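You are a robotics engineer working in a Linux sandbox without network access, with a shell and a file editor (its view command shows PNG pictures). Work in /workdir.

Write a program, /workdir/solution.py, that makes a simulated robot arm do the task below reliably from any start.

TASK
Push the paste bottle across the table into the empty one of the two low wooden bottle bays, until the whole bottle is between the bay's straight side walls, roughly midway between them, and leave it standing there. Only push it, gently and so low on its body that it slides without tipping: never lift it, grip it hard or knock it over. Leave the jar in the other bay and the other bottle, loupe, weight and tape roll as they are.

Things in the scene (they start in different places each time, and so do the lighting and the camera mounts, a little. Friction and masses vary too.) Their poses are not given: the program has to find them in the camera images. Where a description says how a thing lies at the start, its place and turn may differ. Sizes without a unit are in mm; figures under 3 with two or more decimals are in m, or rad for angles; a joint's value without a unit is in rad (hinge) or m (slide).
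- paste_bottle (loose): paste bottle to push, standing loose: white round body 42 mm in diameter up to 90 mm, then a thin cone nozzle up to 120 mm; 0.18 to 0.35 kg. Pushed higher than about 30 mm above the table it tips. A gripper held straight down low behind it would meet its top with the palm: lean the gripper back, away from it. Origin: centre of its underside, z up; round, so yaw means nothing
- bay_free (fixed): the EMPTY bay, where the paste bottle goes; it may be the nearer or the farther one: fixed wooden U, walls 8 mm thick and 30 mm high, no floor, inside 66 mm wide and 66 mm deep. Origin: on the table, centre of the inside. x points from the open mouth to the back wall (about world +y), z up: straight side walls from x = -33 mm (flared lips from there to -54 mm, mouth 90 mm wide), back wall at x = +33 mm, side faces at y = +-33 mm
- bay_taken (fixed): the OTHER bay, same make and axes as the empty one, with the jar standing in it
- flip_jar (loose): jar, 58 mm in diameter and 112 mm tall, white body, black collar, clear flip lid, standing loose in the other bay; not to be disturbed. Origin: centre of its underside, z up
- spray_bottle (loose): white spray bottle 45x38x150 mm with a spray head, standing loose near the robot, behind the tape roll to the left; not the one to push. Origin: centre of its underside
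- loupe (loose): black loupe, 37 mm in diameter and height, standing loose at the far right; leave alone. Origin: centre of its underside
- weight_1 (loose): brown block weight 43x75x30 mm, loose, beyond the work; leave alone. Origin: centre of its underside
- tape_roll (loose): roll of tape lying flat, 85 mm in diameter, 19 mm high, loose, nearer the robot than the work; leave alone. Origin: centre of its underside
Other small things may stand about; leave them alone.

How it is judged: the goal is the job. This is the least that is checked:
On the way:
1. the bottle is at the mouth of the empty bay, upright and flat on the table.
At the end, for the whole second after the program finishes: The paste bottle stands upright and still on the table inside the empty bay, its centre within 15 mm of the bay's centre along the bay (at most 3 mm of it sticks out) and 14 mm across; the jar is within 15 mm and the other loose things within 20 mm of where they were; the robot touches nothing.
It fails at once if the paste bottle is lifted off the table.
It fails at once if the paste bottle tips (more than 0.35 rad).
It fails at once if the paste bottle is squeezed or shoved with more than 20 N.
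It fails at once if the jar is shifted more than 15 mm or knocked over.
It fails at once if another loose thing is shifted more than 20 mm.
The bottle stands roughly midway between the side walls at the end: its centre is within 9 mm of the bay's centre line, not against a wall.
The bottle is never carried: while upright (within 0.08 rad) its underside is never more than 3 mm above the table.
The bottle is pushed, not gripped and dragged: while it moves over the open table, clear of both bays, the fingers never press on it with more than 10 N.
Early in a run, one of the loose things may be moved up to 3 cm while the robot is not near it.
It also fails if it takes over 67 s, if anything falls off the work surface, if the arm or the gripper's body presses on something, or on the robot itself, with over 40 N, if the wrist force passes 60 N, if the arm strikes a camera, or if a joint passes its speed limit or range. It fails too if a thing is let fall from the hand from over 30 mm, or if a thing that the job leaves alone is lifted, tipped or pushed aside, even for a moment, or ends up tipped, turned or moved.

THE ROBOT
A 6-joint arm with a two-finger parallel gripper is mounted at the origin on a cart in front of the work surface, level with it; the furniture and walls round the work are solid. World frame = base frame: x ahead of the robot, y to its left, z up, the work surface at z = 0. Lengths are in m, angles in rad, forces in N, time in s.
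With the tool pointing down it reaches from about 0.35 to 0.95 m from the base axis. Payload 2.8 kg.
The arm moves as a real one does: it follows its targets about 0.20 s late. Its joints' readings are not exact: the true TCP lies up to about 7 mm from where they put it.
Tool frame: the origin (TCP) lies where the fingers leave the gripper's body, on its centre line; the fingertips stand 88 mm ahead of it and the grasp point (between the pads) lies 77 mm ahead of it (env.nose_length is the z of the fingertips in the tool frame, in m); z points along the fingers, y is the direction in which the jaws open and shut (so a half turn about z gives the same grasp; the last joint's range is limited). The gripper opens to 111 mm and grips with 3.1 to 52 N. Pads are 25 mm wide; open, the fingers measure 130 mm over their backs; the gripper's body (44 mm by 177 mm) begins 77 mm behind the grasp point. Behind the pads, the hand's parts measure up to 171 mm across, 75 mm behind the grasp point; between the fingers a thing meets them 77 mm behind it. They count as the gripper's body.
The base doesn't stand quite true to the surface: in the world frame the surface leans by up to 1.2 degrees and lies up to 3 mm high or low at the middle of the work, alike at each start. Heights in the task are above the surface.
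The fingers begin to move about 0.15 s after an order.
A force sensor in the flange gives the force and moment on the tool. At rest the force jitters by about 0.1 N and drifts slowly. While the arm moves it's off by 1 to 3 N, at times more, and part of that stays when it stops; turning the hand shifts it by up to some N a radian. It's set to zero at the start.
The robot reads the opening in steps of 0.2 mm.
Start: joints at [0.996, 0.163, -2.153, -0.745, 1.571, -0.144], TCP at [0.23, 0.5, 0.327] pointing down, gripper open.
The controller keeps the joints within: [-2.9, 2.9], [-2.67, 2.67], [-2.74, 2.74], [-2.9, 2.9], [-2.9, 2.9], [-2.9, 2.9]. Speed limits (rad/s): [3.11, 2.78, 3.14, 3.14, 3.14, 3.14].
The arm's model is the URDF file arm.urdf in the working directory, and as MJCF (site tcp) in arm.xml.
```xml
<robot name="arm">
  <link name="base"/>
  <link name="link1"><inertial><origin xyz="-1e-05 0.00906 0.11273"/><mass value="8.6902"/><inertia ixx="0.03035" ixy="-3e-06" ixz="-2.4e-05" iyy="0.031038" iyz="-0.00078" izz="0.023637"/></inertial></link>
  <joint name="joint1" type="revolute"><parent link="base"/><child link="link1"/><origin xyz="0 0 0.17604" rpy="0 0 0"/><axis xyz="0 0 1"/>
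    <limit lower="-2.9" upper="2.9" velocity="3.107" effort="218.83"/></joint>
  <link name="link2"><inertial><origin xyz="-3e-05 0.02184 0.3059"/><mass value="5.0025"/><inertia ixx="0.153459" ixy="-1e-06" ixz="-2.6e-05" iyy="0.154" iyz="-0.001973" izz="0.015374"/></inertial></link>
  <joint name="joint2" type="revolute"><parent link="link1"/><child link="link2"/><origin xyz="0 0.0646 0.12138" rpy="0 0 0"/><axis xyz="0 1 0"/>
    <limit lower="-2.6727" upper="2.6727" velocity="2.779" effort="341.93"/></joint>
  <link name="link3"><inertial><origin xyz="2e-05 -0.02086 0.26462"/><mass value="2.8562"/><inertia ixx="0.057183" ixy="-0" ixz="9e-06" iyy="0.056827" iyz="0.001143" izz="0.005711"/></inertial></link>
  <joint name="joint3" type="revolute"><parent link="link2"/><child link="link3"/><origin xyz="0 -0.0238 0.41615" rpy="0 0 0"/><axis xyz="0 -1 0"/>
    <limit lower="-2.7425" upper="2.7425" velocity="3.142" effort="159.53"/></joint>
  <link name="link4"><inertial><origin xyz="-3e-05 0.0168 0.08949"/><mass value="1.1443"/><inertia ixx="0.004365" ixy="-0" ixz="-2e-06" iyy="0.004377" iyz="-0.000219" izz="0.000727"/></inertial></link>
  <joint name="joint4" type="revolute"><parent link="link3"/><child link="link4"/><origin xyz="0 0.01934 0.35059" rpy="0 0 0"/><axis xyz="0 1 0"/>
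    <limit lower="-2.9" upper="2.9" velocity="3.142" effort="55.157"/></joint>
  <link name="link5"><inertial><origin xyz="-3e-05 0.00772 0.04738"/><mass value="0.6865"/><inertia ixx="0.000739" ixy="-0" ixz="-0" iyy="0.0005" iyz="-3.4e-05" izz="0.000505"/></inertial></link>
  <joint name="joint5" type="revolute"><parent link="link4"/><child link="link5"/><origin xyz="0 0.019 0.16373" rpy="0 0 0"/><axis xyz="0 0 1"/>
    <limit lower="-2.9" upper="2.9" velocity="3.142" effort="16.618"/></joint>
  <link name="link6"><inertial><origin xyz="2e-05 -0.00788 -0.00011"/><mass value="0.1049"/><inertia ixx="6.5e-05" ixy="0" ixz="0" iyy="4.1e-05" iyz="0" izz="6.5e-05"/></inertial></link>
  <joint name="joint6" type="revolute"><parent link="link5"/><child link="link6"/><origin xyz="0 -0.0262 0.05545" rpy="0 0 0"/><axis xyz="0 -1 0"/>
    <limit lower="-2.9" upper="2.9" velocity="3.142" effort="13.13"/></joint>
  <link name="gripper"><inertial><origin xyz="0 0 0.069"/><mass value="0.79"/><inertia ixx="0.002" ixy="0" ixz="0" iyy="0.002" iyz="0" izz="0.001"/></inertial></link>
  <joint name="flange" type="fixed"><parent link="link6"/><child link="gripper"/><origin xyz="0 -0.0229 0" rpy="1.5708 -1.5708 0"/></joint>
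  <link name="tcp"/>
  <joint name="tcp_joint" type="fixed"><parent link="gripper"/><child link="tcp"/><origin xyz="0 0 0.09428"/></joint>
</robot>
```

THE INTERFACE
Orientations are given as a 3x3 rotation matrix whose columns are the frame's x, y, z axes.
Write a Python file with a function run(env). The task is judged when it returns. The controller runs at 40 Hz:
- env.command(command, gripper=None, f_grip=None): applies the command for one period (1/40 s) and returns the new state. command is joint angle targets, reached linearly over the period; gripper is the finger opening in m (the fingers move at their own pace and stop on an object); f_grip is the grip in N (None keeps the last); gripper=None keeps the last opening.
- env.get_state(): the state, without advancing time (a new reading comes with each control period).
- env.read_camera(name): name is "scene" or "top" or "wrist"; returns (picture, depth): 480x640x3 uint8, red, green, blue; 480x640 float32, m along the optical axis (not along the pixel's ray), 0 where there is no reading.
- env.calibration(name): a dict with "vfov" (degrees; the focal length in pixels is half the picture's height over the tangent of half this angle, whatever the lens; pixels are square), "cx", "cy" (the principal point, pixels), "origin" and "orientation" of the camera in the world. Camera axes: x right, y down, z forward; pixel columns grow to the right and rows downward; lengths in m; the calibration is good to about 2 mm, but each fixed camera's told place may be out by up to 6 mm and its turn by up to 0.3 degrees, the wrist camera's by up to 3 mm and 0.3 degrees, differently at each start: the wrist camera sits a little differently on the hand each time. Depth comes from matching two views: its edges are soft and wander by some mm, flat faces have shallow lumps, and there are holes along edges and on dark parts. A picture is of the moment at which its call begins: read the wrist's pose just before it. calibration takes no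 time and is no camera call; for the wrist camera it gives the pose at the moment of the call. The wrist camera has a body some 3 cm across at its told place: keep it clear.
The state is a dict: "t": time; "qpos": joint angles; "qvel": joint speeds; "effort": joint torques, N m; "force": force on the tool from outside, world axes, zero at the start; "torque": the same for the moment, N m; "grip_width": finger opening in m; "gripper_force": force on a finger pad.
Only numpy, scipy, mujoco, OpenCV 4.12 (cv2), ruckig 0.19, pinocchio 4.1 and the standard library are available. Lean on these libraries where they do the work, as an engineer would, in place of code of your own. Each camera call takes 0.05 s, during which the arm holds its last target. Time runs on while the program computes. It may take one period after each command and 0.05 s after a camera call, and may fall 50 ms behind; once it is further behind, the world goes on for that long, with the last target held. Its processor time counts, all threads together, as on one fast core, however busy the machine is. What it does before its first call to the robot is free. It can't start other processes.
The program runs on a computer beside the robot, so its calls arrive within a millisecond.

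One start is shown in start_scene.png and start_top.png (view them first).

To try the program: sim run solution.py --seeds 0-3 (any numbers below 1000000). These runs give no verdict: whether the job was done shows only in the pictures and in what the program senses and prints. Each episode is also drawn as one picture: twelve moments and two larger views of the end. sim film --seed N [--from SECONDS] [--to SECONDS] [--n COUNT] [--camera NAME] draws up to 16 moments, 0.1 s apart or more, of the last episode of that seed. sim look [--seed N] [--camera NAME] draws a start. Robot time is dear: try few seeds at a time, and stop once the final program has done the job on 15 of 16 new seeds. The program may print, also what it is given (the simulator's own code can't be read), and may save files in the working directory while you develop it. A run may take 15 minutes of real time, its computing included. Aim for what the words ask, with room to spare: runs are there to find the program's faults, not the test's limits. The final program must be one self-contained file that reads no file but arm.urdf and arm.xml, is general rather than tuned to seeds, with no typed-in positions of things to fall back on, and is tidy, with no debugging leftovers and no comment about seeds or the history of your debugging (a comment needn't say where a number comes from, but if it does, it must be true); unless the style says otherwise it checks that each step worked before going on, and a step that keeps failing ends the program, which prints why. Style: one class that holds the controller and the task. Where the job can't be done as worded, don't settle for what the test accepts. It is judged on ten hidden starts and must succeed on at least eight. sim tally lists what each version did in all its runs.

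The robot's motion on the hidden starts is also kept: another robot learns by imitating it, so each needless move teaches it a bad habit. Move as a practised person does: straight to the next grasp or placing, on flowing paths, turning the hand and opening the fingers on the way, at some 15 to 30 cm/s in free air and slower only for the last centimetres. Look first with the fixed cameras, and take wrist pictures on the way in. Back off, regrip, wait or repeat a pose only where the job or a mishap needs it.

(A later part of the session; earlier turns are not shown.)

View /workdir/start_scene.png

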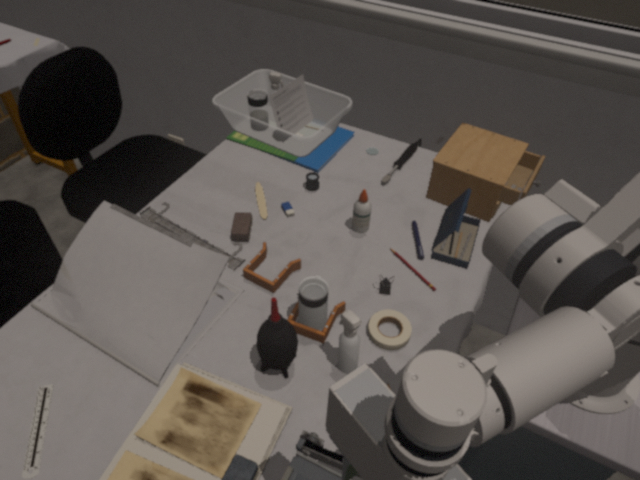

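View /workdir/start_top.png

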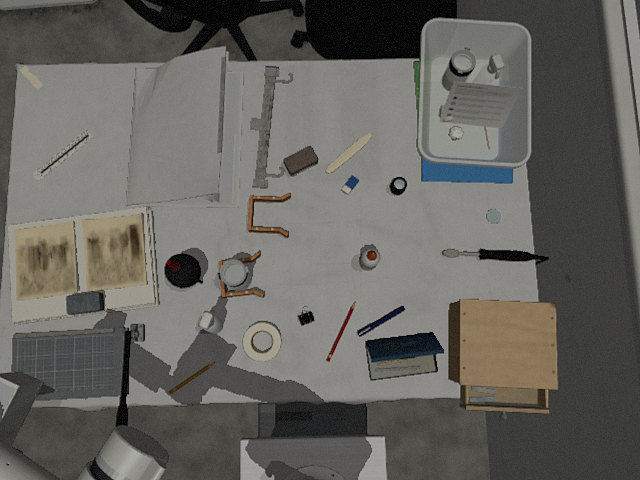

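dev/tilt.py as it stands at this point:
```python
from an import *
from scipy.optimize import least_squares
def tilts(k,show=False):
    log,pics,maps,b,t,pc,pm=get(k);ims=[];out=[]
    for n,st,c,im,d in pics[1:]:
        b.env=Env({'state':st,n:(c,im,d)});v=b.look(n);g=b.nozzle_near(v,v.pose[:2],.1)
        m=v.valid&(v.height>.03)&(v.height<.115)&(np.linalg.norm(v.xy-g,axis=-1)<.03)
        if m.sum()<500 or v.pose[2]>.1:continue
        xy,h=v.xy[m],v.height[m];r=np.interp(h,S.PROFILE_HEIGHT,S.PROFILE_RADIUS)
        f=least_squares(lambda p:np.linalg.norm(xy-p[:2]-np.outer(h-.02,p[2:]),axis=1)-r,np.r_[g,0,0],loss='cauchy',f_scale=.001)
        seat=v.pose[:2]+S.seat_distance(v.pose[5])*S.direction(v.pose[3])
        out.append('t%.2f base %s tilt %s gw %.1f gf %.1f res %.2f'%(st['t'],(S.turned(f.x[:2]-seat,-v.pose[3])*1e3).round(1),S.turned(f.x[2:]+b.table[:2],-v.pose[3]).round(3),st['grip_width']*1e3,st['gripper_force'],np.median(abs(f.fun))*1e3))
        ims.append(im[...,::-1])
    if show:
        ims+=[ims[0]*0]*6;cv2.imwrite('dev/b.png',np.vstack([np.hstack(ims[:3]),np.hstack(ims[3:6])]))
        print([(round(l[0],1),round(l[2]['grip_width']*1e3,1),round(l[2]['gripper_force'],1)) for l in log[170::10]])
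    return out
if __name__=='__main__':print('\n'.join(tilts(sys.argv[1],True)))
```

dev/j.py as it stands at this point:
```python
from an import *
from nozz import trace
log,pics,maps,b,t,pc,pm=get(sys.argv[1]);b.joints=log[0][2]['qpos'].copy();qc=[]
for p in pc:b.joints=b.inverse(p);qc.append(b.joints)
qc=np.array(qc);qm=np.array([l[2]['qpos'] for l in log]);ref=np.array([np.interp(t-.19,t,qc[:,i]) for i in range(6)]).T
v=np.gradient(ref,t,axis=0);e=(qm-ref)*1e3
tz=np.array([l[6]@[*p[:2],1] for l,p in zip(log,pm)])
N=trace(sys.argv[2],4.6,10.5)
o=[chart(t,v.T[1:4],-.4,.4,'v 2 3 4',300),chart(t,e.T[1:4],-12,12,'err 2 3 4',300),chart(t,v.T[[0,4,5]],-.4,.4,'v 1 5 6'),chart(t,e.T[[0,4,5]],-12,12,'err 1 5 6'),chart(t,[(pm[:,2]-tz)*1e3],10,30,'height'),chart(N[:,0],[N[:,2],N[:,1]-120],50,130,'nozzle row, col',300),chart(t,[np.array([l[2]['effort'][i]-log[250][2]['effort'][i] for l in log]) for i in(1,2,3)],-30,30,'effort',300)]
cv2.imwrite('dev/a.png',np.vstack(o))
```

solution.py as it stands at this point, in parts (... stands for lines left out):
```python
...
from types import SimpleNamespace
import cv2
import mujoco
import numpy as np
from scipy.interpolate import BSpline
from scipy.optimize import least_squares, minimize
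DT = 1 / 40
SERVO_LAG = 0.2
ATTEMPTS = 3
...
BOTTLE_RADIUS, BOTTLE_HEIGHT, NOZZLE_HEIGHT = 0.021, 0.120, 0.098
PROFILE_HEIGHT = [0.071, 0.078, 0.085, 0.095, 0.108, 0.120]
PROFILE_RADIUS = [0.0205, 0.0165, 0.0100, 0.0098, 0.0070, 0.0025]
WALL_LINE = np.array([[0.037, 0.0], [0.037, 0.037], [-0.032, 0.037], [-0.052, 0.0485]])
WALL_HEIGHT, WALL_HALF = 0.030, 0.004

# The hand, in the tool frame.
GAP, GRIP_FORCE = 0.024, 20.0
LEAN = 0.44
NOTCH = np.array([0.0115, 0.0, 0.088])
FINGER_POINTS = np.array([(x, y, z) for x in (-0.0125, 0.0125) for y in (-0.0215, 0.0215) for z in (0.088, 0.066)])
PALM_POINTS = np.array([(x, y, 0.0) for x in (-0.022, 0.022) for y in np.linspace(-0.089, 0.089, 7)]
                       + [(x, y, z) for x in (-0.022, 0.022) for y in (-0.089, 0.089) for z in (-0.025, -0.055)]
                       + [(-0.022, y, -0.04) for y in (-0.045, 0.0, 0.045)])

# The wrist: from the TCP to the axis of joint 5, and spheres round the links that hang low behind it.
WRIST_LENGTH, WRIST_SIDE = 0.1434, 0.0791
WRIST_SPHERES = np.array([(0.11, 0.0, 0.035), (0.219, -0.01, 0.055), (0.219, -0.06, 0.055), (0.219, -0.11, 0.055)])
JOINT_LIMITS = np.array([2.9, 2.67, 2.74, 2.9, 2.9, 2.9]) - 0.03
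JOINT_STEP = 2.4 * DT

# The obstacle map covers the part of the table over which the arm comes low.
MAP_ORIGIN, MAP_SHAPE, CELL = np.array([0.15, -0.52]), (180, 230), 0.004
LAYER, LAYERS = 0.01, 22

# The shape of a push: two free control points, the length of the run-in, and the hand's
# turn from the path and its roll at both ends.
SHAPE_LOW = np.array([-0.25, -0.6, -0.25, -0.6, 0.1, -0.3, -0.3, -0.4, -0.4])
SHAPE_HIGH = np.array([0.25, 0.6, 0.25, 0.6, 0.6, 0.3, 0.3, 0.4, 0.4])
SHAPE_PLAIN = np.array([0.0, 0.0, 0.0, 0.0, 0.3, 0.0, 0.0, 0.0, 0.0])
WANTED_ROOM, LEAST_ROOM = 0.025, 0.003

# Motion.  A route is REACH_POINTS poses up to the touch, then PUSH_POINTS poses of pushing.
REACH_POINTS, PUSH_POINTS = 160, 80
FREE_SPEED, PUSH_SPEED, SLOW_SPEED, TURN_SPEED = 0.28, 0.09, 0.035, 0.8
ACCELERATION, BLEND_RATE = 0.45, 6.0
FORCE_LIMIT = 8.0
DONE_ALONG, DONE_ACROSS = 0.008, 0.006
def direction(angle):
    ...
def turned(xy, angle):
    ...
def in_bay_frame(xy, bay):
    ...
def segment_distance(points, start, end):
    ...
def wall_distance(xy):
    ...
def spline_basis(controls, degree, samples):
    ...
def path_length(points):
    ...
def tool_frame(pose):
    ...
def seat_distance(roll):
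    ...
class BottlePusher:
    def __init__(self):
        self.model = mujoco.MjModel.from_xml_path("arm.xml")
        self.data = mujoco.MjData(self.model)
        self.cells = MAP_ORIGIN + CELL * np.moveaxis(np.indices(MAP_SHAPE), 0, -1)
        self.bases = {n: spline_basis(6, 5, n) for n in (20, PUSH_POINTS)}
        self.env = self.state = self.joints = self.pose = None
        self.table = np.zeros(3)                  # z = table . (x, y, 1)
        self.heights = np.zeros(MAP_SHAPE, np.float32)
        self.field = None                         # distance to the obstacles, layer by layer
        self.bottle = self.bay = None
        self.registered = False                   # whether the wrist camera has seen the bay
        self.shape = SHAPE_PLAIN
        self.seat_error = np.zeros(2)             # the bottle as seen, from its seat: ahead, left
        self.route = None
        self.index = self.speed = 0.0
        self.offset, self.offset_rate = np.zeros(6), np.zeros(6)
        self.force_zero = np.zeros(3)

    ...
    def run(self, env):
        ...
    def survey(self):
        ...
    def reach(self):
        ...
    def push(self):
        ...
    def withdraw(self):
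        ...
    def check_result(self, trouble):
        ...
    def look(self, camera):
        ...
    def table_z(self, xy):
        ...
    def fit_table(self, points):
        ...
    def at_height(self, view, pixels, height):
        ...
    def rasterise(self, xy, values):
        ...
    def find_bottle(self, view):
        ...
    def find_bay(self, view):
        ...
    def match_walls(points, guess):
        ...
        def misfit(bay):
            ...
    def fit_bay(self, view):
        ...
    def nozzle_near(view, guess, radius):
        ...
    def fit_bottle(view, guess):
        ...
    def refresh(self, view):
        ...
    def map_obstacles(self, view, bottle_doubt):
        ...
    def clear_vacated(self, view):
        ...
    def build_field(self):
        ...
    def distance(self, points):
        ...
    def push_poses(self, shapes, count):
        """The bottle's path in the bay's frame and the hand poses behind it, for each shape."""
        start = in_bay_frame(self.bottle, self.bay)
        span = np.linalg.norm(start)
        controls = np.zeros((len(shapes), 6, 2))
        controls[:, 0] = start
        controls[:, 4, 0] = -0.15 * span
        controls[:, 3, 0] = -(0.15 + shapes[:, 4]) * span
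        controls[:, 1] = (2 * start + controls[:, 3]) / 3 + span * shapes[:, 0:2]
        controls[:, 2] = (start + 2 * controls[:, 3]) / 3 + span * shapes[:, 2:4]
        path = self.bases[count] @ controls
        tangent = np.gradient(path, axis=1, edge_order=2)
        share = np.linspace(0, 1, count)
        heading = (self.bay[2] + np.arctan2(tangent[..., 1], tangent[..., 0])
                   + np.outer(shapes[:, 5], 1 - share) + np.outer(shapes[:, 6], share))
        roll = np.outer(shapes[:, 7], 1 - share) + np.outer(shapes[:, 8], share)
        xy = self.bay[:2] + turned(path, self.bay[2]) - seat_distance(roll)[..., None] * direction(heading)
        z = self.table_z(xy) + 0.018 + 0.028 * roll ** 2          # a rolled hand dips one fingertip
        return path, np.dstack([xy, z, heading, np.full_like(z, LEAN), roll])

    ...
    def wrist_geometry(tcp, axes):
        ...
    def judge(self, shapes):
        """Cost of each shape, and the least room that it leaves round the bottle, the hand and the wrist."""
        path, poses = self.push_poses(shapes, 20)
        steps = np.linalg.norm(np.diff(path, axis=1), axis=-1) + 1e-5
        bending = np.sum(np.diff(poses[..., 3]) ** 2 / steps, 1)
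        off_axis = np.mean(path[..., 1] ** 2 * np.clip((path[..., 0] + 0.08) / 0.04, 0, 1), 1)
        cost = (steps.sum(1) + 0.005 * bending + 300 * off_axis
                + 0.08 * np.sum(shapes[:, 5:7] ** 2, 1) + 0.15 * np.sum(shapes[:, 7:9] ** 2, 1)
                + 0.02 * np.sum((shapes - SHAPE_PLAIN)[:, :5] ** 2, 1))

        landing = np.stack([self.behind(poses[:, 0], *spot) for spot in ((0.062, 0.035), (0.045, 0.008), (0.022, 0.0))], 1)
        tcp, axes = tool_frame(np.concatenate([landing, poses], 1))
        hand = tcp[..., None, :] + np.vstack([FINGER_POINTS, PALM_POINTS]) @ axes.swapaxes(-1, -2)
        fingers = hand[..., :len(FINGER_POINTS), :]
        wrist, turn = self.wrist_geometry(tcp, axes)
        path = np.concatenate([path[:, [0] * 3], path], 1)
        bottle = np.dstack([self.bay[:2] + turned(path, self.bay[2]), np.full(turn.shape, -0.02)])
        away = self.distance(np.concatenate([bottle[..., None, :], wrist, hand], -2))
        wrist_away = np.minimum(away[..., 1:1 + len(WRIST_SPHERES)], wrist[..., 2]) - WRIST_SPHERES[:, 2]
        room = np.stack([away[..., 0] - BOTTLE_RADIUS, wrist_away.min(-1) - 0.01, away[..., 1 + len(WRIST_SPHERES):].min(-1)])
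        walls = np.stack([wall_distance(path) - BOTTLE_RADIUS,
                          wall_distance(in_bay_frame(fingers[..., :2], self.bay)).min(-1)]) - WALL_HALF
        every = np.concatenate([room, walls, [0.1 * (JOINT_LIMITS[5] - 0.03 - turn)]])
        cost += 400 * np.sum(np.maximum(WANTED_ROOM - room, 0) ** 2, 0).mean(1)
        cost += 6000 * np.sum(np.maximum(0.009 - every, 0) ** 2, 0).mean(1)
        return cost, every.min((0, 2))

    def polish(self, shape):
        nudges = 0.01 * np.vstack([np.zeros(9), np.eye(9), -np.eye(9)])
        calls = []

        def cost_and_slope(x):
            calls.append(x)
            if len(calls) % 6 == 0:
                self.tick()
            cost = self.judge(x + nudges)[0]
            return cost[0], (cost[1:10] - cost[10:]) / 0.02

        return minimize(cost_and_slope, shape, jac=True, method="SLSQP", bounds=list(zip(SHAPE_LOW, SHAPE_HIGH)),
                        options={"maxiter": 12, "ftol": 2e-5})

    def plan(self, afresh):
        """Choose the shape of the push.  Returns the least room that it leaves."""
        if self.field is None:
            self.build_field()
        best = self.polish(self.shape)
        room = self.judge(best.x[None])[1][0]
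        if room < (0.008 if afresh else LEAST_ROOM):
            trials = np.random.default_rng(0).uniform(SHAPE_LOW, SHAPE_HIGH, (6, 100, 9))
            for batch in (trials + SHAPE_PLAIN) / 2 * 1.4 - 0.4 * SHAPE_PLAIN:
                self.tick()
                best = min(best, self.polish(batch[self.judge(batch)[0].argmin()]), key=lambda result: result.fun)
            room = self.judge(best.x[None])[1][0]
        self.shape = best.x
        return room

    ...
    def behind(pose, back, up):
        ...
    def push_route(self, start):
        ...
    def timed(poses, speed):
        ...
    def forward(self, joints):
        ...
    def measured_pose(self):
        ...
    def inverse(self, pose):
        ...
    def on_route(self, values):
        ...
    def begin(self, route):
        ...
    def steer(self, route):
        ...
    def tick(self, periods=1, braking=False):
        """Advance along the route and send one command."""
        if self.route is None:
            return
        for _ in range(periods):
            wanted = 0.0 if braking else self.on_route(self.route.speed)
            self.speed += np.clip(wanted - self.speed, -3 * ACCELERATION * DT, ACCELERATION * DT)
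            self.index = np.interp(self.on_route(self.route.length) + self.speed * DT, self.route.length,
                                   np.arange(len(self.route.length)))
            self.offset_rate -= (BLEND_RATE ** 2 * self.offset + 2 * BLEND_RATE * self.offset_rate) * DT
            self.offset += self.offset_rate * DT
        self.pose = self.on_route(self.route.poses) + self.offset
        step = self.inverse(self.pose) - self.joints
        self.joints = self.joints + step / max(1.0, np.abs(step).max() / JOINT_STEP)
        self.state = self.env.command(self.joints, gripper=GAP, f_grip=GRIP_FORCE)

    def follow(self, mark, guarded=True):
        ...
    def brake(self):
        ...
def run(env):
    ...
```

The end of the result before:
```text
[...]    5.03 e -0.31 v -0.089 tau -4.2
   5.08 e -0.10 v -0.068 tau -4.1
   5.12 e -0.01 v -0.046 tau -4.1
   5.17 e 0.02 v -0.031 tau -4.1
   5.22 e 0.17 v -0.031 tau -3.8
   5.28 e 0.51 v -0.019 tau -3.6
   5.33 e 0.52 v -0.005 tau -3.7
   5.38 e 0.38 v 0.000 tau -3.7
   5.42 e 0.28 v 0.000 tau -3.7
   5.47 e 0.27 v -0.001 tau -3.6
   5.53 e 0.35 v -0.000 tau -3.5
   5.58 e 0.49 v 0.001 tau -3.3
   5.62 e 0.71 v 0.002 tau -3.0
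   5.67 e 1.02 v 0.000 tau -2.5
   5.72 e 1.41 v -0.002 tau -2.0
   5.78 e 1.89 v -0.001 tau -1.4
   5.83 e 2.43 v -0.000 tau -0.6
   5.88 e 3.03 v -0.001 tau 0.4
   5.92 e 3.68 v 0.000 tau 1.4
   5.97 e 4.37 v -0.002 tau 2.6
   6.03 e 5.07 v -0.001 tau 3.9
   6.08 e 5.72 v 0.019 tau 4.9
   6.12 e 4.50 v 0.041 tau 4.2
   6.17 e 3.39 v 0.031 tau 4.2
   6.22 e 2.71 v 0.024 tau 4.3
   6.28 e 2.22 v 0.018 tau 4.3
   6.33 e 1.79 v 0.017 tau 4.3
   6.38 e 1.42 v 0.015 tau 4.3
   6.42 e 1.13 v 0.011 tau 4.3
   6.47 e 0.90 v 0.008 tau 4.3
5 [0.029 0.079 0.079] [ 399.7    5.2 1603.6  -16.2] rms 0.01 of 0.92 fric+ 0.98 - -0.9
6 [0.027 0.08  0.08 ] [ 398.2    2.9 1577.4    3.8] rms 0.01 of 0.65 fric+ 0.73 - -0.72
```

```bash
cd /workdir; cat > dev/idn2.py <<'E'
import pickle,numpy as np
from scipy.signal import lfilter
t,qm,vm,tau,T,C=pickle.load(open('dev/id_3362960.pkl','rb'));h=.0025
def filt(c,d,t1,t2):
    x=np.interp(T-d,T,c)-c[0]
    for k in(t1,t2):a=np.exp(-h/k);x=lfilter([1-a],[1,-a],x)
    return x+c[0]
for j,kp,kd in((1,4856,340),(2,2178,106),(3,782,20)):
    r=filt(C[:,j],.028,.08,.08);vr=np.interp(t,T,np.gradient(r,h));e=np.interp(t,T,r)-qm[:,j];I=tau[:,j]-kp*e-kd*(vr-vm[:,j])
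    print(j+1)
    for i in np.r_[0:205:5]:print('  %.2f vr %.3f vm %.3f e %.1f I/kp %.1f'%(t[i],vr[i],vm[i,j],e[i]*1e3,I[i]/kp*1e3))
E
python dev/idn2.py
```

```text
2
  0.07 vr 0.000 vm -0.001 e -0.4 I/kp 0.3
  0.20 vr -0.016 vm 0.001 e -0.9 I/kp 0.4
  0.33 vr -0.066 vm -0.036 e -4.9 I/kp -1.0
  0.45 vr -0.129 vm -0.146 e -5.4 I/kp -4.0
  0.57 vr -0.193 vm -0.215 e -2.6 I/kp -6.1
  0.70 vr -0.249 vm -0.252 e -1.0 I/kp -6.1
  0.82 vr -0.278 vm -0.283 e -0.7 I/kp -6.0
  0.95 vr -0.269 vm -0.278 e 0.3 I/kp -6.0
  1.07 vr -0.238 vm -0.244 e 1.3 I/kp -6.1
  1.20 vr -0.196 vm -0.200 e 1.9 I/kp -6.1
  1.32 vr -0.145 vm -0.150 e 2.4 I/kp -6.3
  1.45 vr -0.088 vm -0.090 e 2.9 I/kp -6.2
  1.57 vr -0.027 vm -0.031 e 3.4 I/kp -6.4
  1.70 vr 0.036 vm 0.000 e 4.9 I/kp -6.6
  1.82 vr 0.098 vm 0.053 e 11.8 I/kp -6.5
  1.95 vr 0.157 vm 0.156 e 14.3 I/kp -6.7
  2.08 vr 0.210 vm 0.215 e 13.8 I/kp -6.7
  2.25 vr 0.268 vm 0.270 e 13.5 I/kp -7.0
  2.38 vr 0.314 vm 0.312 e 14.0 I/kp -7.0
  2.50 vr 0.341 vm 0.342 e 13.9 I/kp -7.0
  2.62 vr 0.370 vm 0.368 e 14.0 I/kp -7.0
  2.75 vr 0.398 vm 0.396 e 14.2 I/kp -7.1
  2.92 vr 0.424 vm 0.416 e 13.7 I/kp -7.1
  3.05 vr 0.443 vm 0.443 e 14.3 I/kp -7.0
  3.17 vr 0.456 vm 0.455 e 14.2 I/kp -7.2
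  3.35 vr 0.477 vm 0.469 e 13.8 I/kp -7.0
  3.48 vr 0.507 vm 0.503 e 15.0 I/kp -7.1
  3.65 vr 0.475 vm 0.493 e 13.3 I/kp -7.2
  3.77 vr 0.433 vm 0.438 e 12.3 I/kp -7.1
  3.90 vr 0.387 vm 0.385 e 11.9 I/kp -7.0
  4.08 vr 0.340 vm 0.337 e 12.0 I/kp -6.9
  4.20 vr 0.287 vm 0.301 e 11.5 I/kp -6.4
  4.33 vr 0.193 vm 0.208 e 9.7 I/kp -6.5
  4.45 vr 0.107 vm 0.105 e 8.9 I/kp -6.5
  4.58 vr 0.053 vm 0.047 e 9.6 I/kp -6.2
  4.70 vr 0.025 vm 0.048 e 8.8 I/kp -1.7
  4.83 vr 0.011 vm 0.043 e 4.8 I/kp 1.8
  4.95 vr 0.005 vm 0.019 e 1.8 I/kp 3.4
  5.08 vr -0.003 vm 0.002 e 0.8 I/kp 3.9
  5.20 vr -0.011 vm 0.001 e -0.2 I/kp 4.2
  5.33 vr -0.015 vm -0.001 e -1.8 I/kp 3.7
3
  0.07 vr 0.000 vm -0.001 e -0.5 I/kp 3.3
  0.20 vr -0.021 vm 0.001 e -1.2 I/kp 2.9
  0.33 vr -0.086 vm -0.059 e -6.5 I/kp 0.5
  0.45 vr -0.165 vm -0.193 e -4.7 I/kp -2.6
  0.57 vr -0.247 vm -0.257 e -2.6 I/kp -4.4
  0.70 vr -0.324 vm -0.321 e -2.1 I/kp -4.3
  0.82 vr -0.369 vm -0.372 e -2.1 I/kp -4.2
  0.95 vr -0.369 vm -0.370 e -1.9 I/kp -4.1
  1.07 vr -0.344 vm -0.345 e -1.7 I/kp -4.1
  1.20 vr -0.306 vm -0.309 e -1.5 I/kp -4.1
  1.32 vr -0.259 vm -0.262 e -1.3 I/kp -4.2
  1.45 vr -0.204 vm -0.206 e -1.0 I/kp -4.2
  1.57 vr -0.140 vm -0.144 e -0.7 I/kp -4.3
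  1.70 vr -0.069 vm -0.072 e -0.3 I/kp -4.4
  1.82 vr 0.007 vm 0.003 e 0.0 I/kp -4.4
  1.95 vr 0.087 vm -0.000 e 5.9 I/kp -4.4
  2.08 vr 0.168 vm 0.169 e 10.8 I/kp -4.2
  2.25 vr 0.269 vm 0.260 e 10.4 I/kp -4.5
  2.38 vr 0.351 vm 0.352 e 11.2 I/kp -4.6
  2.50 vr 0.415 vm 0.414 e 11.3 I/kp -4.7
  2.62 vr 0.477 vm 0.475 e 11.6 I/kp -4.9
  2.75 vr 0.535 vm 0.535 e 11.8 I/kp -5.0
  2.92 vr 0.600 vm 0.589 e 12.1 I/kp -5.2
  3.05 vr 0.643 vm 0.646 e 12.2 I/kp -5.2
  3.17 vr 0.666 vm 0.665 e 12.2 I/kp -5.4
  3.35 vr 0.642 vm 0.633 e 11.6 I/kp -5.4
  3.48 vr 0.540 vm 0.558 e 10.7 I/kp -5.4
  3.65 vr 0.260 vm 0.258 e 8.8 I/kp -5.4
  3.77 vr 0.104 vm 0.110 e 9.2 I/kp -4.8
  3.90 vr -0.073 vm 0.001 e 6.6 I/kp -4.6
  4.08 vr -0.188 vm -0.192 e -1.5 I/kp -4.6
  4.20 vr -0.201 vm -0.201 e -1.1 I/kp -4.4
  4.33 vr -0.194 vm -0.197 e -0.9 I/kp -4.3
  4.45 vr -0.167 vm -0.168 e -0.7 I/kp -4.3
  4.58 vr -0.131 vm -0.131 e -0.6 I/kp -4.3
  4.70 vr -0.097 vm -0.098 e -0.6 I/kp -4.5
  4.83 vr -0.071 vm -0.072 e -0.2 I/kp -4.7
  4.95 vr -0.056 vm -0.055 e -0.1 I/kp -4.8
  5.08 vr -0.046 vm -0.046 e -0.1 I/kp -4.9
  5.20 vr -0.037 vm -0.037 e -0.1 I/kp -4.9
  5.33 vr -0.035 vm -0.035 e -0.4 I/kp -5.1
4
  0.07 vr 0.000 vm 0.001 e -0.1 I/kp 0.1
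  0.20 vr -0.005 vm 0.000 e -0.3 I/kp 0.2
  0.33 vr -0.022 vm 0.001 e -2.0 I/kp -0.3
  0.45 vr -0.041 vm -0.064 e -4.4 I/kp -2.1
  0.57 vr -0.071 vm -0.081 e -2.2 I/kp -3.7
  0.70 vr -0.109 vm -0.106 e -2.0 I/kp -3.7
  0.82 vr -0.148 vm -0.147 e -2.1 I/kp -3.7
  0.95 vr -0.175 vm -0.175 e -2.2 I/kp -3.6
  1.07 vr -0.192 vm -0.192 e -2.3 I/kp -3.5
  1.20 vr -0.200 vm -0.198 e -2.3 I/kp -3.4
  1.32 vr -0.198 vm -0.197 e -2.3 I/kp -3.4
  1.45 vr -0.184 vm -0.185 e -2.3 I/kp -3.4
  1.57 vr -0.157 vm -0.158 e -2.2 I/kp -3.4
  1.70 vr -0.117 vm -0.117 e -2.1 I/kp -3.4
  1.82 vr -0.064 vm -0.072 e -1.7 I/kp -3.6
  1.95 vr -0.002 vm -0.002 e -1.3 I/kp -3.5
  2.08 vr 0.065 vm 0.000 e 2.6 I/kp -3.6
  2.25 vr 0.154 vm 0.151 e 9.6 I/kp -3.8
  2.38 vr 0.226 vm 0.223 e 9.8 I/kp -3.9
  2.50 vr 0.290 vm 0.287 e 10.1 I/kp -4.0
  2.62 vr 0.340 vm 0.340 e 10.3 I/kp -4.1
  2.75 vr 0.377 vm 0.374 e 10.5 I/kp -4.3
  2.92 vr 0.413 vm 0.415 e 10.7 I/kp -4.3
  3.05 vr 0.430 vm 0.428 e 10.7 I/kp -4.4
  3.17 vr 0.426 vm 0.427 e 10.7 I/kp -4.5
  3.35 vr 0.356 vm 0.361 e 10.6 I/kp -4.4
  3.48 vr 0.197 vm 0.201 e 9.9 I/kp -4.5
  3.65 vr -0.118 vm 0.001 e 4.9 I/kp -4.1
  3.77 vr -0.278 vm -0.280 e -2.5 I/kp -3.8
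  3.90 vr -0.563 vm -0.548 e -4.4 I/kp -3.6
  4.08 vr -0.769 vm -0.752 e -4.3 I/kp -3.0
  4.20 vr -0.729 vm -0.728 e -4.2 I/kp -2.5
  4.33 vr -0.595 vm -0.599 e -4.0 I/kp -2.5
  4.45 vr -0.435 vm -0.440 e -3.6 I/kp -2.6
  4.58 vr -0.300 vm -0.303 e -3.0 I/kp -2.7
  4.70 vr -0.203 vm -0.210 e -1.6 I/kp -3.9
  4.83 vr -0.139 vm -0.144 e -1.0 I/kp -4.7
  4.95 vr -0.102 vm -0.106 e -0.5 I/kp -5.1
  5.08 vr -0.065 vm -0.068 e -0.1 I/kp -5.3
  5.20 vr -0.026 vm -0.027 e 0.0 I/kp -5.3
  5.33 vr -0.008 vm -0.005 e 0.5 I/kp -5.1
```

```bash
cd /workdir; python - <<'E'
s=open('solution.py').read()
def rep(a,b):
    global s
    assert s.count(a)==1,a
    s=s.replace(a,b)
rep('''JOINT_STEP = 2.4 * DT
''','''JOINT_STEP = 2.4 * DT

# The servos: the error at which each joint overcomes its friction, and the integrator that takes this
# over while the whole arm moves slowly.
FRICTION_ERROR = np.array([0.0050, 0.0049, 0.0049, 0.0054, 0.0023, 0.0018])
INTEGRATOR_TIME, INTEGRATOR_SPEED = 0.25, 0.3
''')
rep('''# The shape of a push: two free control points, the length of the run-in, and the hand's
# turn from the path and its roll at both ends.
SHAPE_LOW = np.array([-0.25, -0.6, -0.25, -0.6, 0.1, -0.3, -0.3, -0.4, -0.4])
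SHAPE_HIGH = np.array([0.25, 0.6, 0.25, 0.6, 0.6, 0.3, 0.3, 0.4, 0.4])
SHAPE_PLAIN = np.array([0.0, 0.0, 0.0, 0.0, 0.3, 0.0, 0.0, 0.0, 0.0])''','''# The shape of a push: two free control points, the length of the run-in, the hand's
# turn from the path at both ends, and its roll.
SHAPE_LOW = np.array([-0.25, -0.6, -0.25, -0.6, 0.1, -0.3, -0.3, -0.4])
SHAPE_HIGH = np.array([0.25, 0.6, 0.25, 0.6, 0.6, 0.3, 0.3, 0.4])
SHAPE_PLAIN = np.array([0.0, 0.0, 0.0, 0.0, 0.3, 0.0, 0.0, 0.0])''')
rep('''        roll = np.outer(shapes[:, 7], 1 - share) + np.outer(shapes[:, 8], share)
''','''        roll = np.outer(shapes[:, 7], np.ones(count))
''')
rep('''        z = self.table_z(xy) + 0.018 + 0.028 * roll ** 2          # a rolled hand dips one fingertip
''','''        # Rising fingertips would lift the bottle's heel, so they sink a little all the way.
        lowest = PUSH_HEIGHT + 0.033 * roll ** 2                  # a rolled hand dips one fingertip
        z = self.table_z(xy) + lowest + np.minimum(PUSH_SINK * span, PUSH_CEILING - lowest) * (1 - share)
''')
rep('LEAN = 0.44\n','LEAN = 0.44\nPUSH_HEIGHT, PUSH_CEILING, PUSH_SINK = 0.016, 0.024, 0.02\n')
rep("0.15 * np.sum(shapes[:, 7:9] ** 2, 1)","0.3 * shapes[:, 7] ** 2")
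rep('''        nudges = 0.01 * np.vstack([np.zeros(9), np.eye(9), -np.eye(9)])''','''        size = len(shape)
        nudges = 0.01 * np.vstack([np.zeros(size), np.eye(size), -np.eye(size)])''')
rep("(cost[1:10] - cost[10:])","(cost[1:-size] - cost[-size:])")
rep('''            trials = np.random.default_rng(0).uniform(SHAPE_LOW, SHAPE_HIGH, (6, 100, 9))
            for batch in (trials + SHAPE_PLAIN) / 2 * 1.4 - 0.4 * SHAPE_PLAIN:''','''            trials = np.random.default_rng(0).uniform(SHAPE_LOW, SHAPE_HIGH, (4, 100, len(SHAPE_PLAIN)))
            for batch in 0.7 * trials + 0.3 * SHAPE_PLAIN:''')
rep("if room < (0.008 if afresh else LEAST_ROOM):","if room < (2 if afresh else 1) * LEAST_ROOM:")
rep('''        self.joints = self.joints + step / max(1.0, np.abs(step).max() / JOINT_STEP)
        self.state = self.env.command(self.joints, gripper=GAP, f_grip=GRIP_FORCE)
''','''        step /= max(1.0, np.abs(step).max() / JOINT_STEP)
        self.joints = self.joints + step
        target = self.joints + self.friction_lead(step, periods * DT)
        self.state = self.env.command(target, gripper=GAP, f_grip=GRIP_FORCE)

    def friction_lead(self, step, duration):
        """Extra target angle that keeps a reversing joint from sticking, which would bob the fingertips."""
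        self.rubbing = np.clip(self.rubbing + step / 0.0002, -1, 1)
        if np.abs(step).max() < INTEGRATOR_SPEED * duration:
            self.integrated += (self.rubbing - self.integrated) * duration / INTEGRATOR_TIME
        return FRICTION_ERROR * (self.rubbing - self.integrated)
''')
rep('''        self.force_zero = np.zeros(3)
''','''        self.rubbing = np.zeros(6)                # each joint's friction, from -1 to 1
        self.integrated = np.zeros(6)             # how much of it the servo has taken over
        self.force_zero = np.zeros(3)
''')
open('solution.py','w').write(s)
E
cat > dev/sumry.py <<'E'
from tilt import *
for k in sys.argv[1:]:
    log,pics,maps,b,t,pc,pm=get(k)
    h=(pm[:,2]-np.array([l[6]@[*p[:2],1] for l,p in zip(log,pm)]))*1e3
    gf=np.array([l[2]['gripper_force'] for l in log]);c=np.flatnonzero(gf>.1);c=np.arange(c[0],c[-1]-8)
    z=pm[c,2]-pm[c,:2]@log[c[len(c)//2]][6][:2]
    F=np.array([l[2]['force']-l[7] for l in log])
    print(k,'contact %.1f-%.1f h %.1f..%.1f rise %.1f Fmax %.1f'%(t[c[0]],t[c[-1]],h[c].max(),h[c].min(),1e3*(z-np.minimum.accumulate(z)).max(),np.linalg.norm(F,axis=1).max()))
    print('   '+'\n   '.join(tilts(k)))
E
sim run dev/dbg.py --seeds 1; python dev/sumry.py 3362960; python dev/j.py 3362960 1
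```

View /workdir/dev/a.png

```text
seed 1: ran (12.82 s, 0.12 s of it while the program computed)
  peaks (forces smoothed over 0.04 s; joint_speed as a share of its limit): {'wrist_N': 1.86, 'joint_speed': 0.29}
  printed:
    Done: the bottle stands +0.4 mm along and -0.1 mm across the bay
    ID 3362960
    t0.00 top i0 pose [ 0.234  0.51   0.238  1.14  -0.002  0.   ] tz -11.0 room 10.9 [-0.03 -0.02 -0.01] b [ 617.  -191.7] bay [ 581.3  125.3 1710.5]
    t2.33 wrist i20 pose [ 0.447  0.12   0.226  1.346  0.202 -0.008] tz -8.1 bay [ 577.9  116.7 1712.6] seat [0. 0.] bottle None room 10.9 [-0.03 -0.02 -0.01]
    t2.95 wrist i34 pose [ 0.526 -0.038  0.208  1.463  0.32  -0.011] tz -5.9 bay [ 578.   115.8 1710.7] seat [0. 0.] bottle None room 10.9 [-0.03 -0.02 -0.01]
    t3.40 wrist i54 pose [ 0.578 -0.154  0.19   1.531  0.389 -0.013] tz -4.5 bay - seat [0. 0.] bottle None room 10.9 [-0.03 -0.02 -0.01]
    t3.73 wrist i79 pose [ 0.606 -0.236  0.166  1.564  0.419 -0.019] tz -3.5 bay - seat [0. 0.] bottle [ 638.9 -209. ] room 8.7 [-0.23 -0.04 -0.09]
    t4.28 wrist i123 pose [ 0.614 -0.278  0.064  1.578  0.439 -0.013] tz -2.7 bay - seat [0. 0.] bottle [ 639.5 -209.5] room 8.7 [-0.23 -0.04 -0.09]
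    t6.78 wrist i184 pose [ 0.628 -0.129  0.017  1.58   0.44  -0.089] tz -4.0 bottle [ 625.7 -115.5] bay - seat [-3.6  2.2]
    t7.88 wrist i208 pose [ 0.608 -0.029  0.014  1.695  0.44  -0.089] tz -5.0 bottle [604.5 -15.9] bay - seat [-3.7  2.2]
    t8.57 wrist i224 pose [ 0.594  0.032  0.012  1.687  0.44  -0.088] tz -5.7 bottle [589.9  45.2] bay [ 579.9  114.7 1722.4] seat [-3.6  2.3]
    t9.20 wrist i233 pose [ 0.588  0.07   0.011  1.675  0.44  -0.089] tz -6.1 bottle [584.1  83.4] bay [ 580.5  115.2 1711.4] seat [-3.6  2.3]
    t11.47 wrist i39 pose [ 0.583  0.047  0.081  1.671  0.44  -0.088] tz -6.3 bottle [580.  115.3] bay [ 579.9  115.  1713.1] seat [-3.6  2.3] bottle [580.  115.3]
seed 1 drawn, picture: /workdir/pics/film_23_1.png
1 run
3362960 contact 5.3-10.1 h 23.4..16.2 rise 1.3 Fmax 4.0
   t4.20 base [ 50.7 -25.2] tilt [ 0.003 -0.012] gw 24.0 gf 0.0 res 0.57
   t6.70 base [-5.8  3.1] tilt [ 0.019 -0.012] gw 24.0 gf 0.4 res 0.49
   t7.80 base [-6.  3.] tilt [ 0.019 -0.009] gw 24.0 gf 0.7 res 0.46
   t8.50 base [-5.7  3.2] tilt [ 0.016 -0.011] gw 24.0 gf 0.7 res 0.49
   t9.12 base [-6.1  3.1] tilt [ 0.023 -0.01 ] gw 24.0 gf 0.7 res 0.45
   t11.47 base [49.6 -3.1] tilt [ 0.004 -0.011] gw 24.0 gf 0.0 res 0.56
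```

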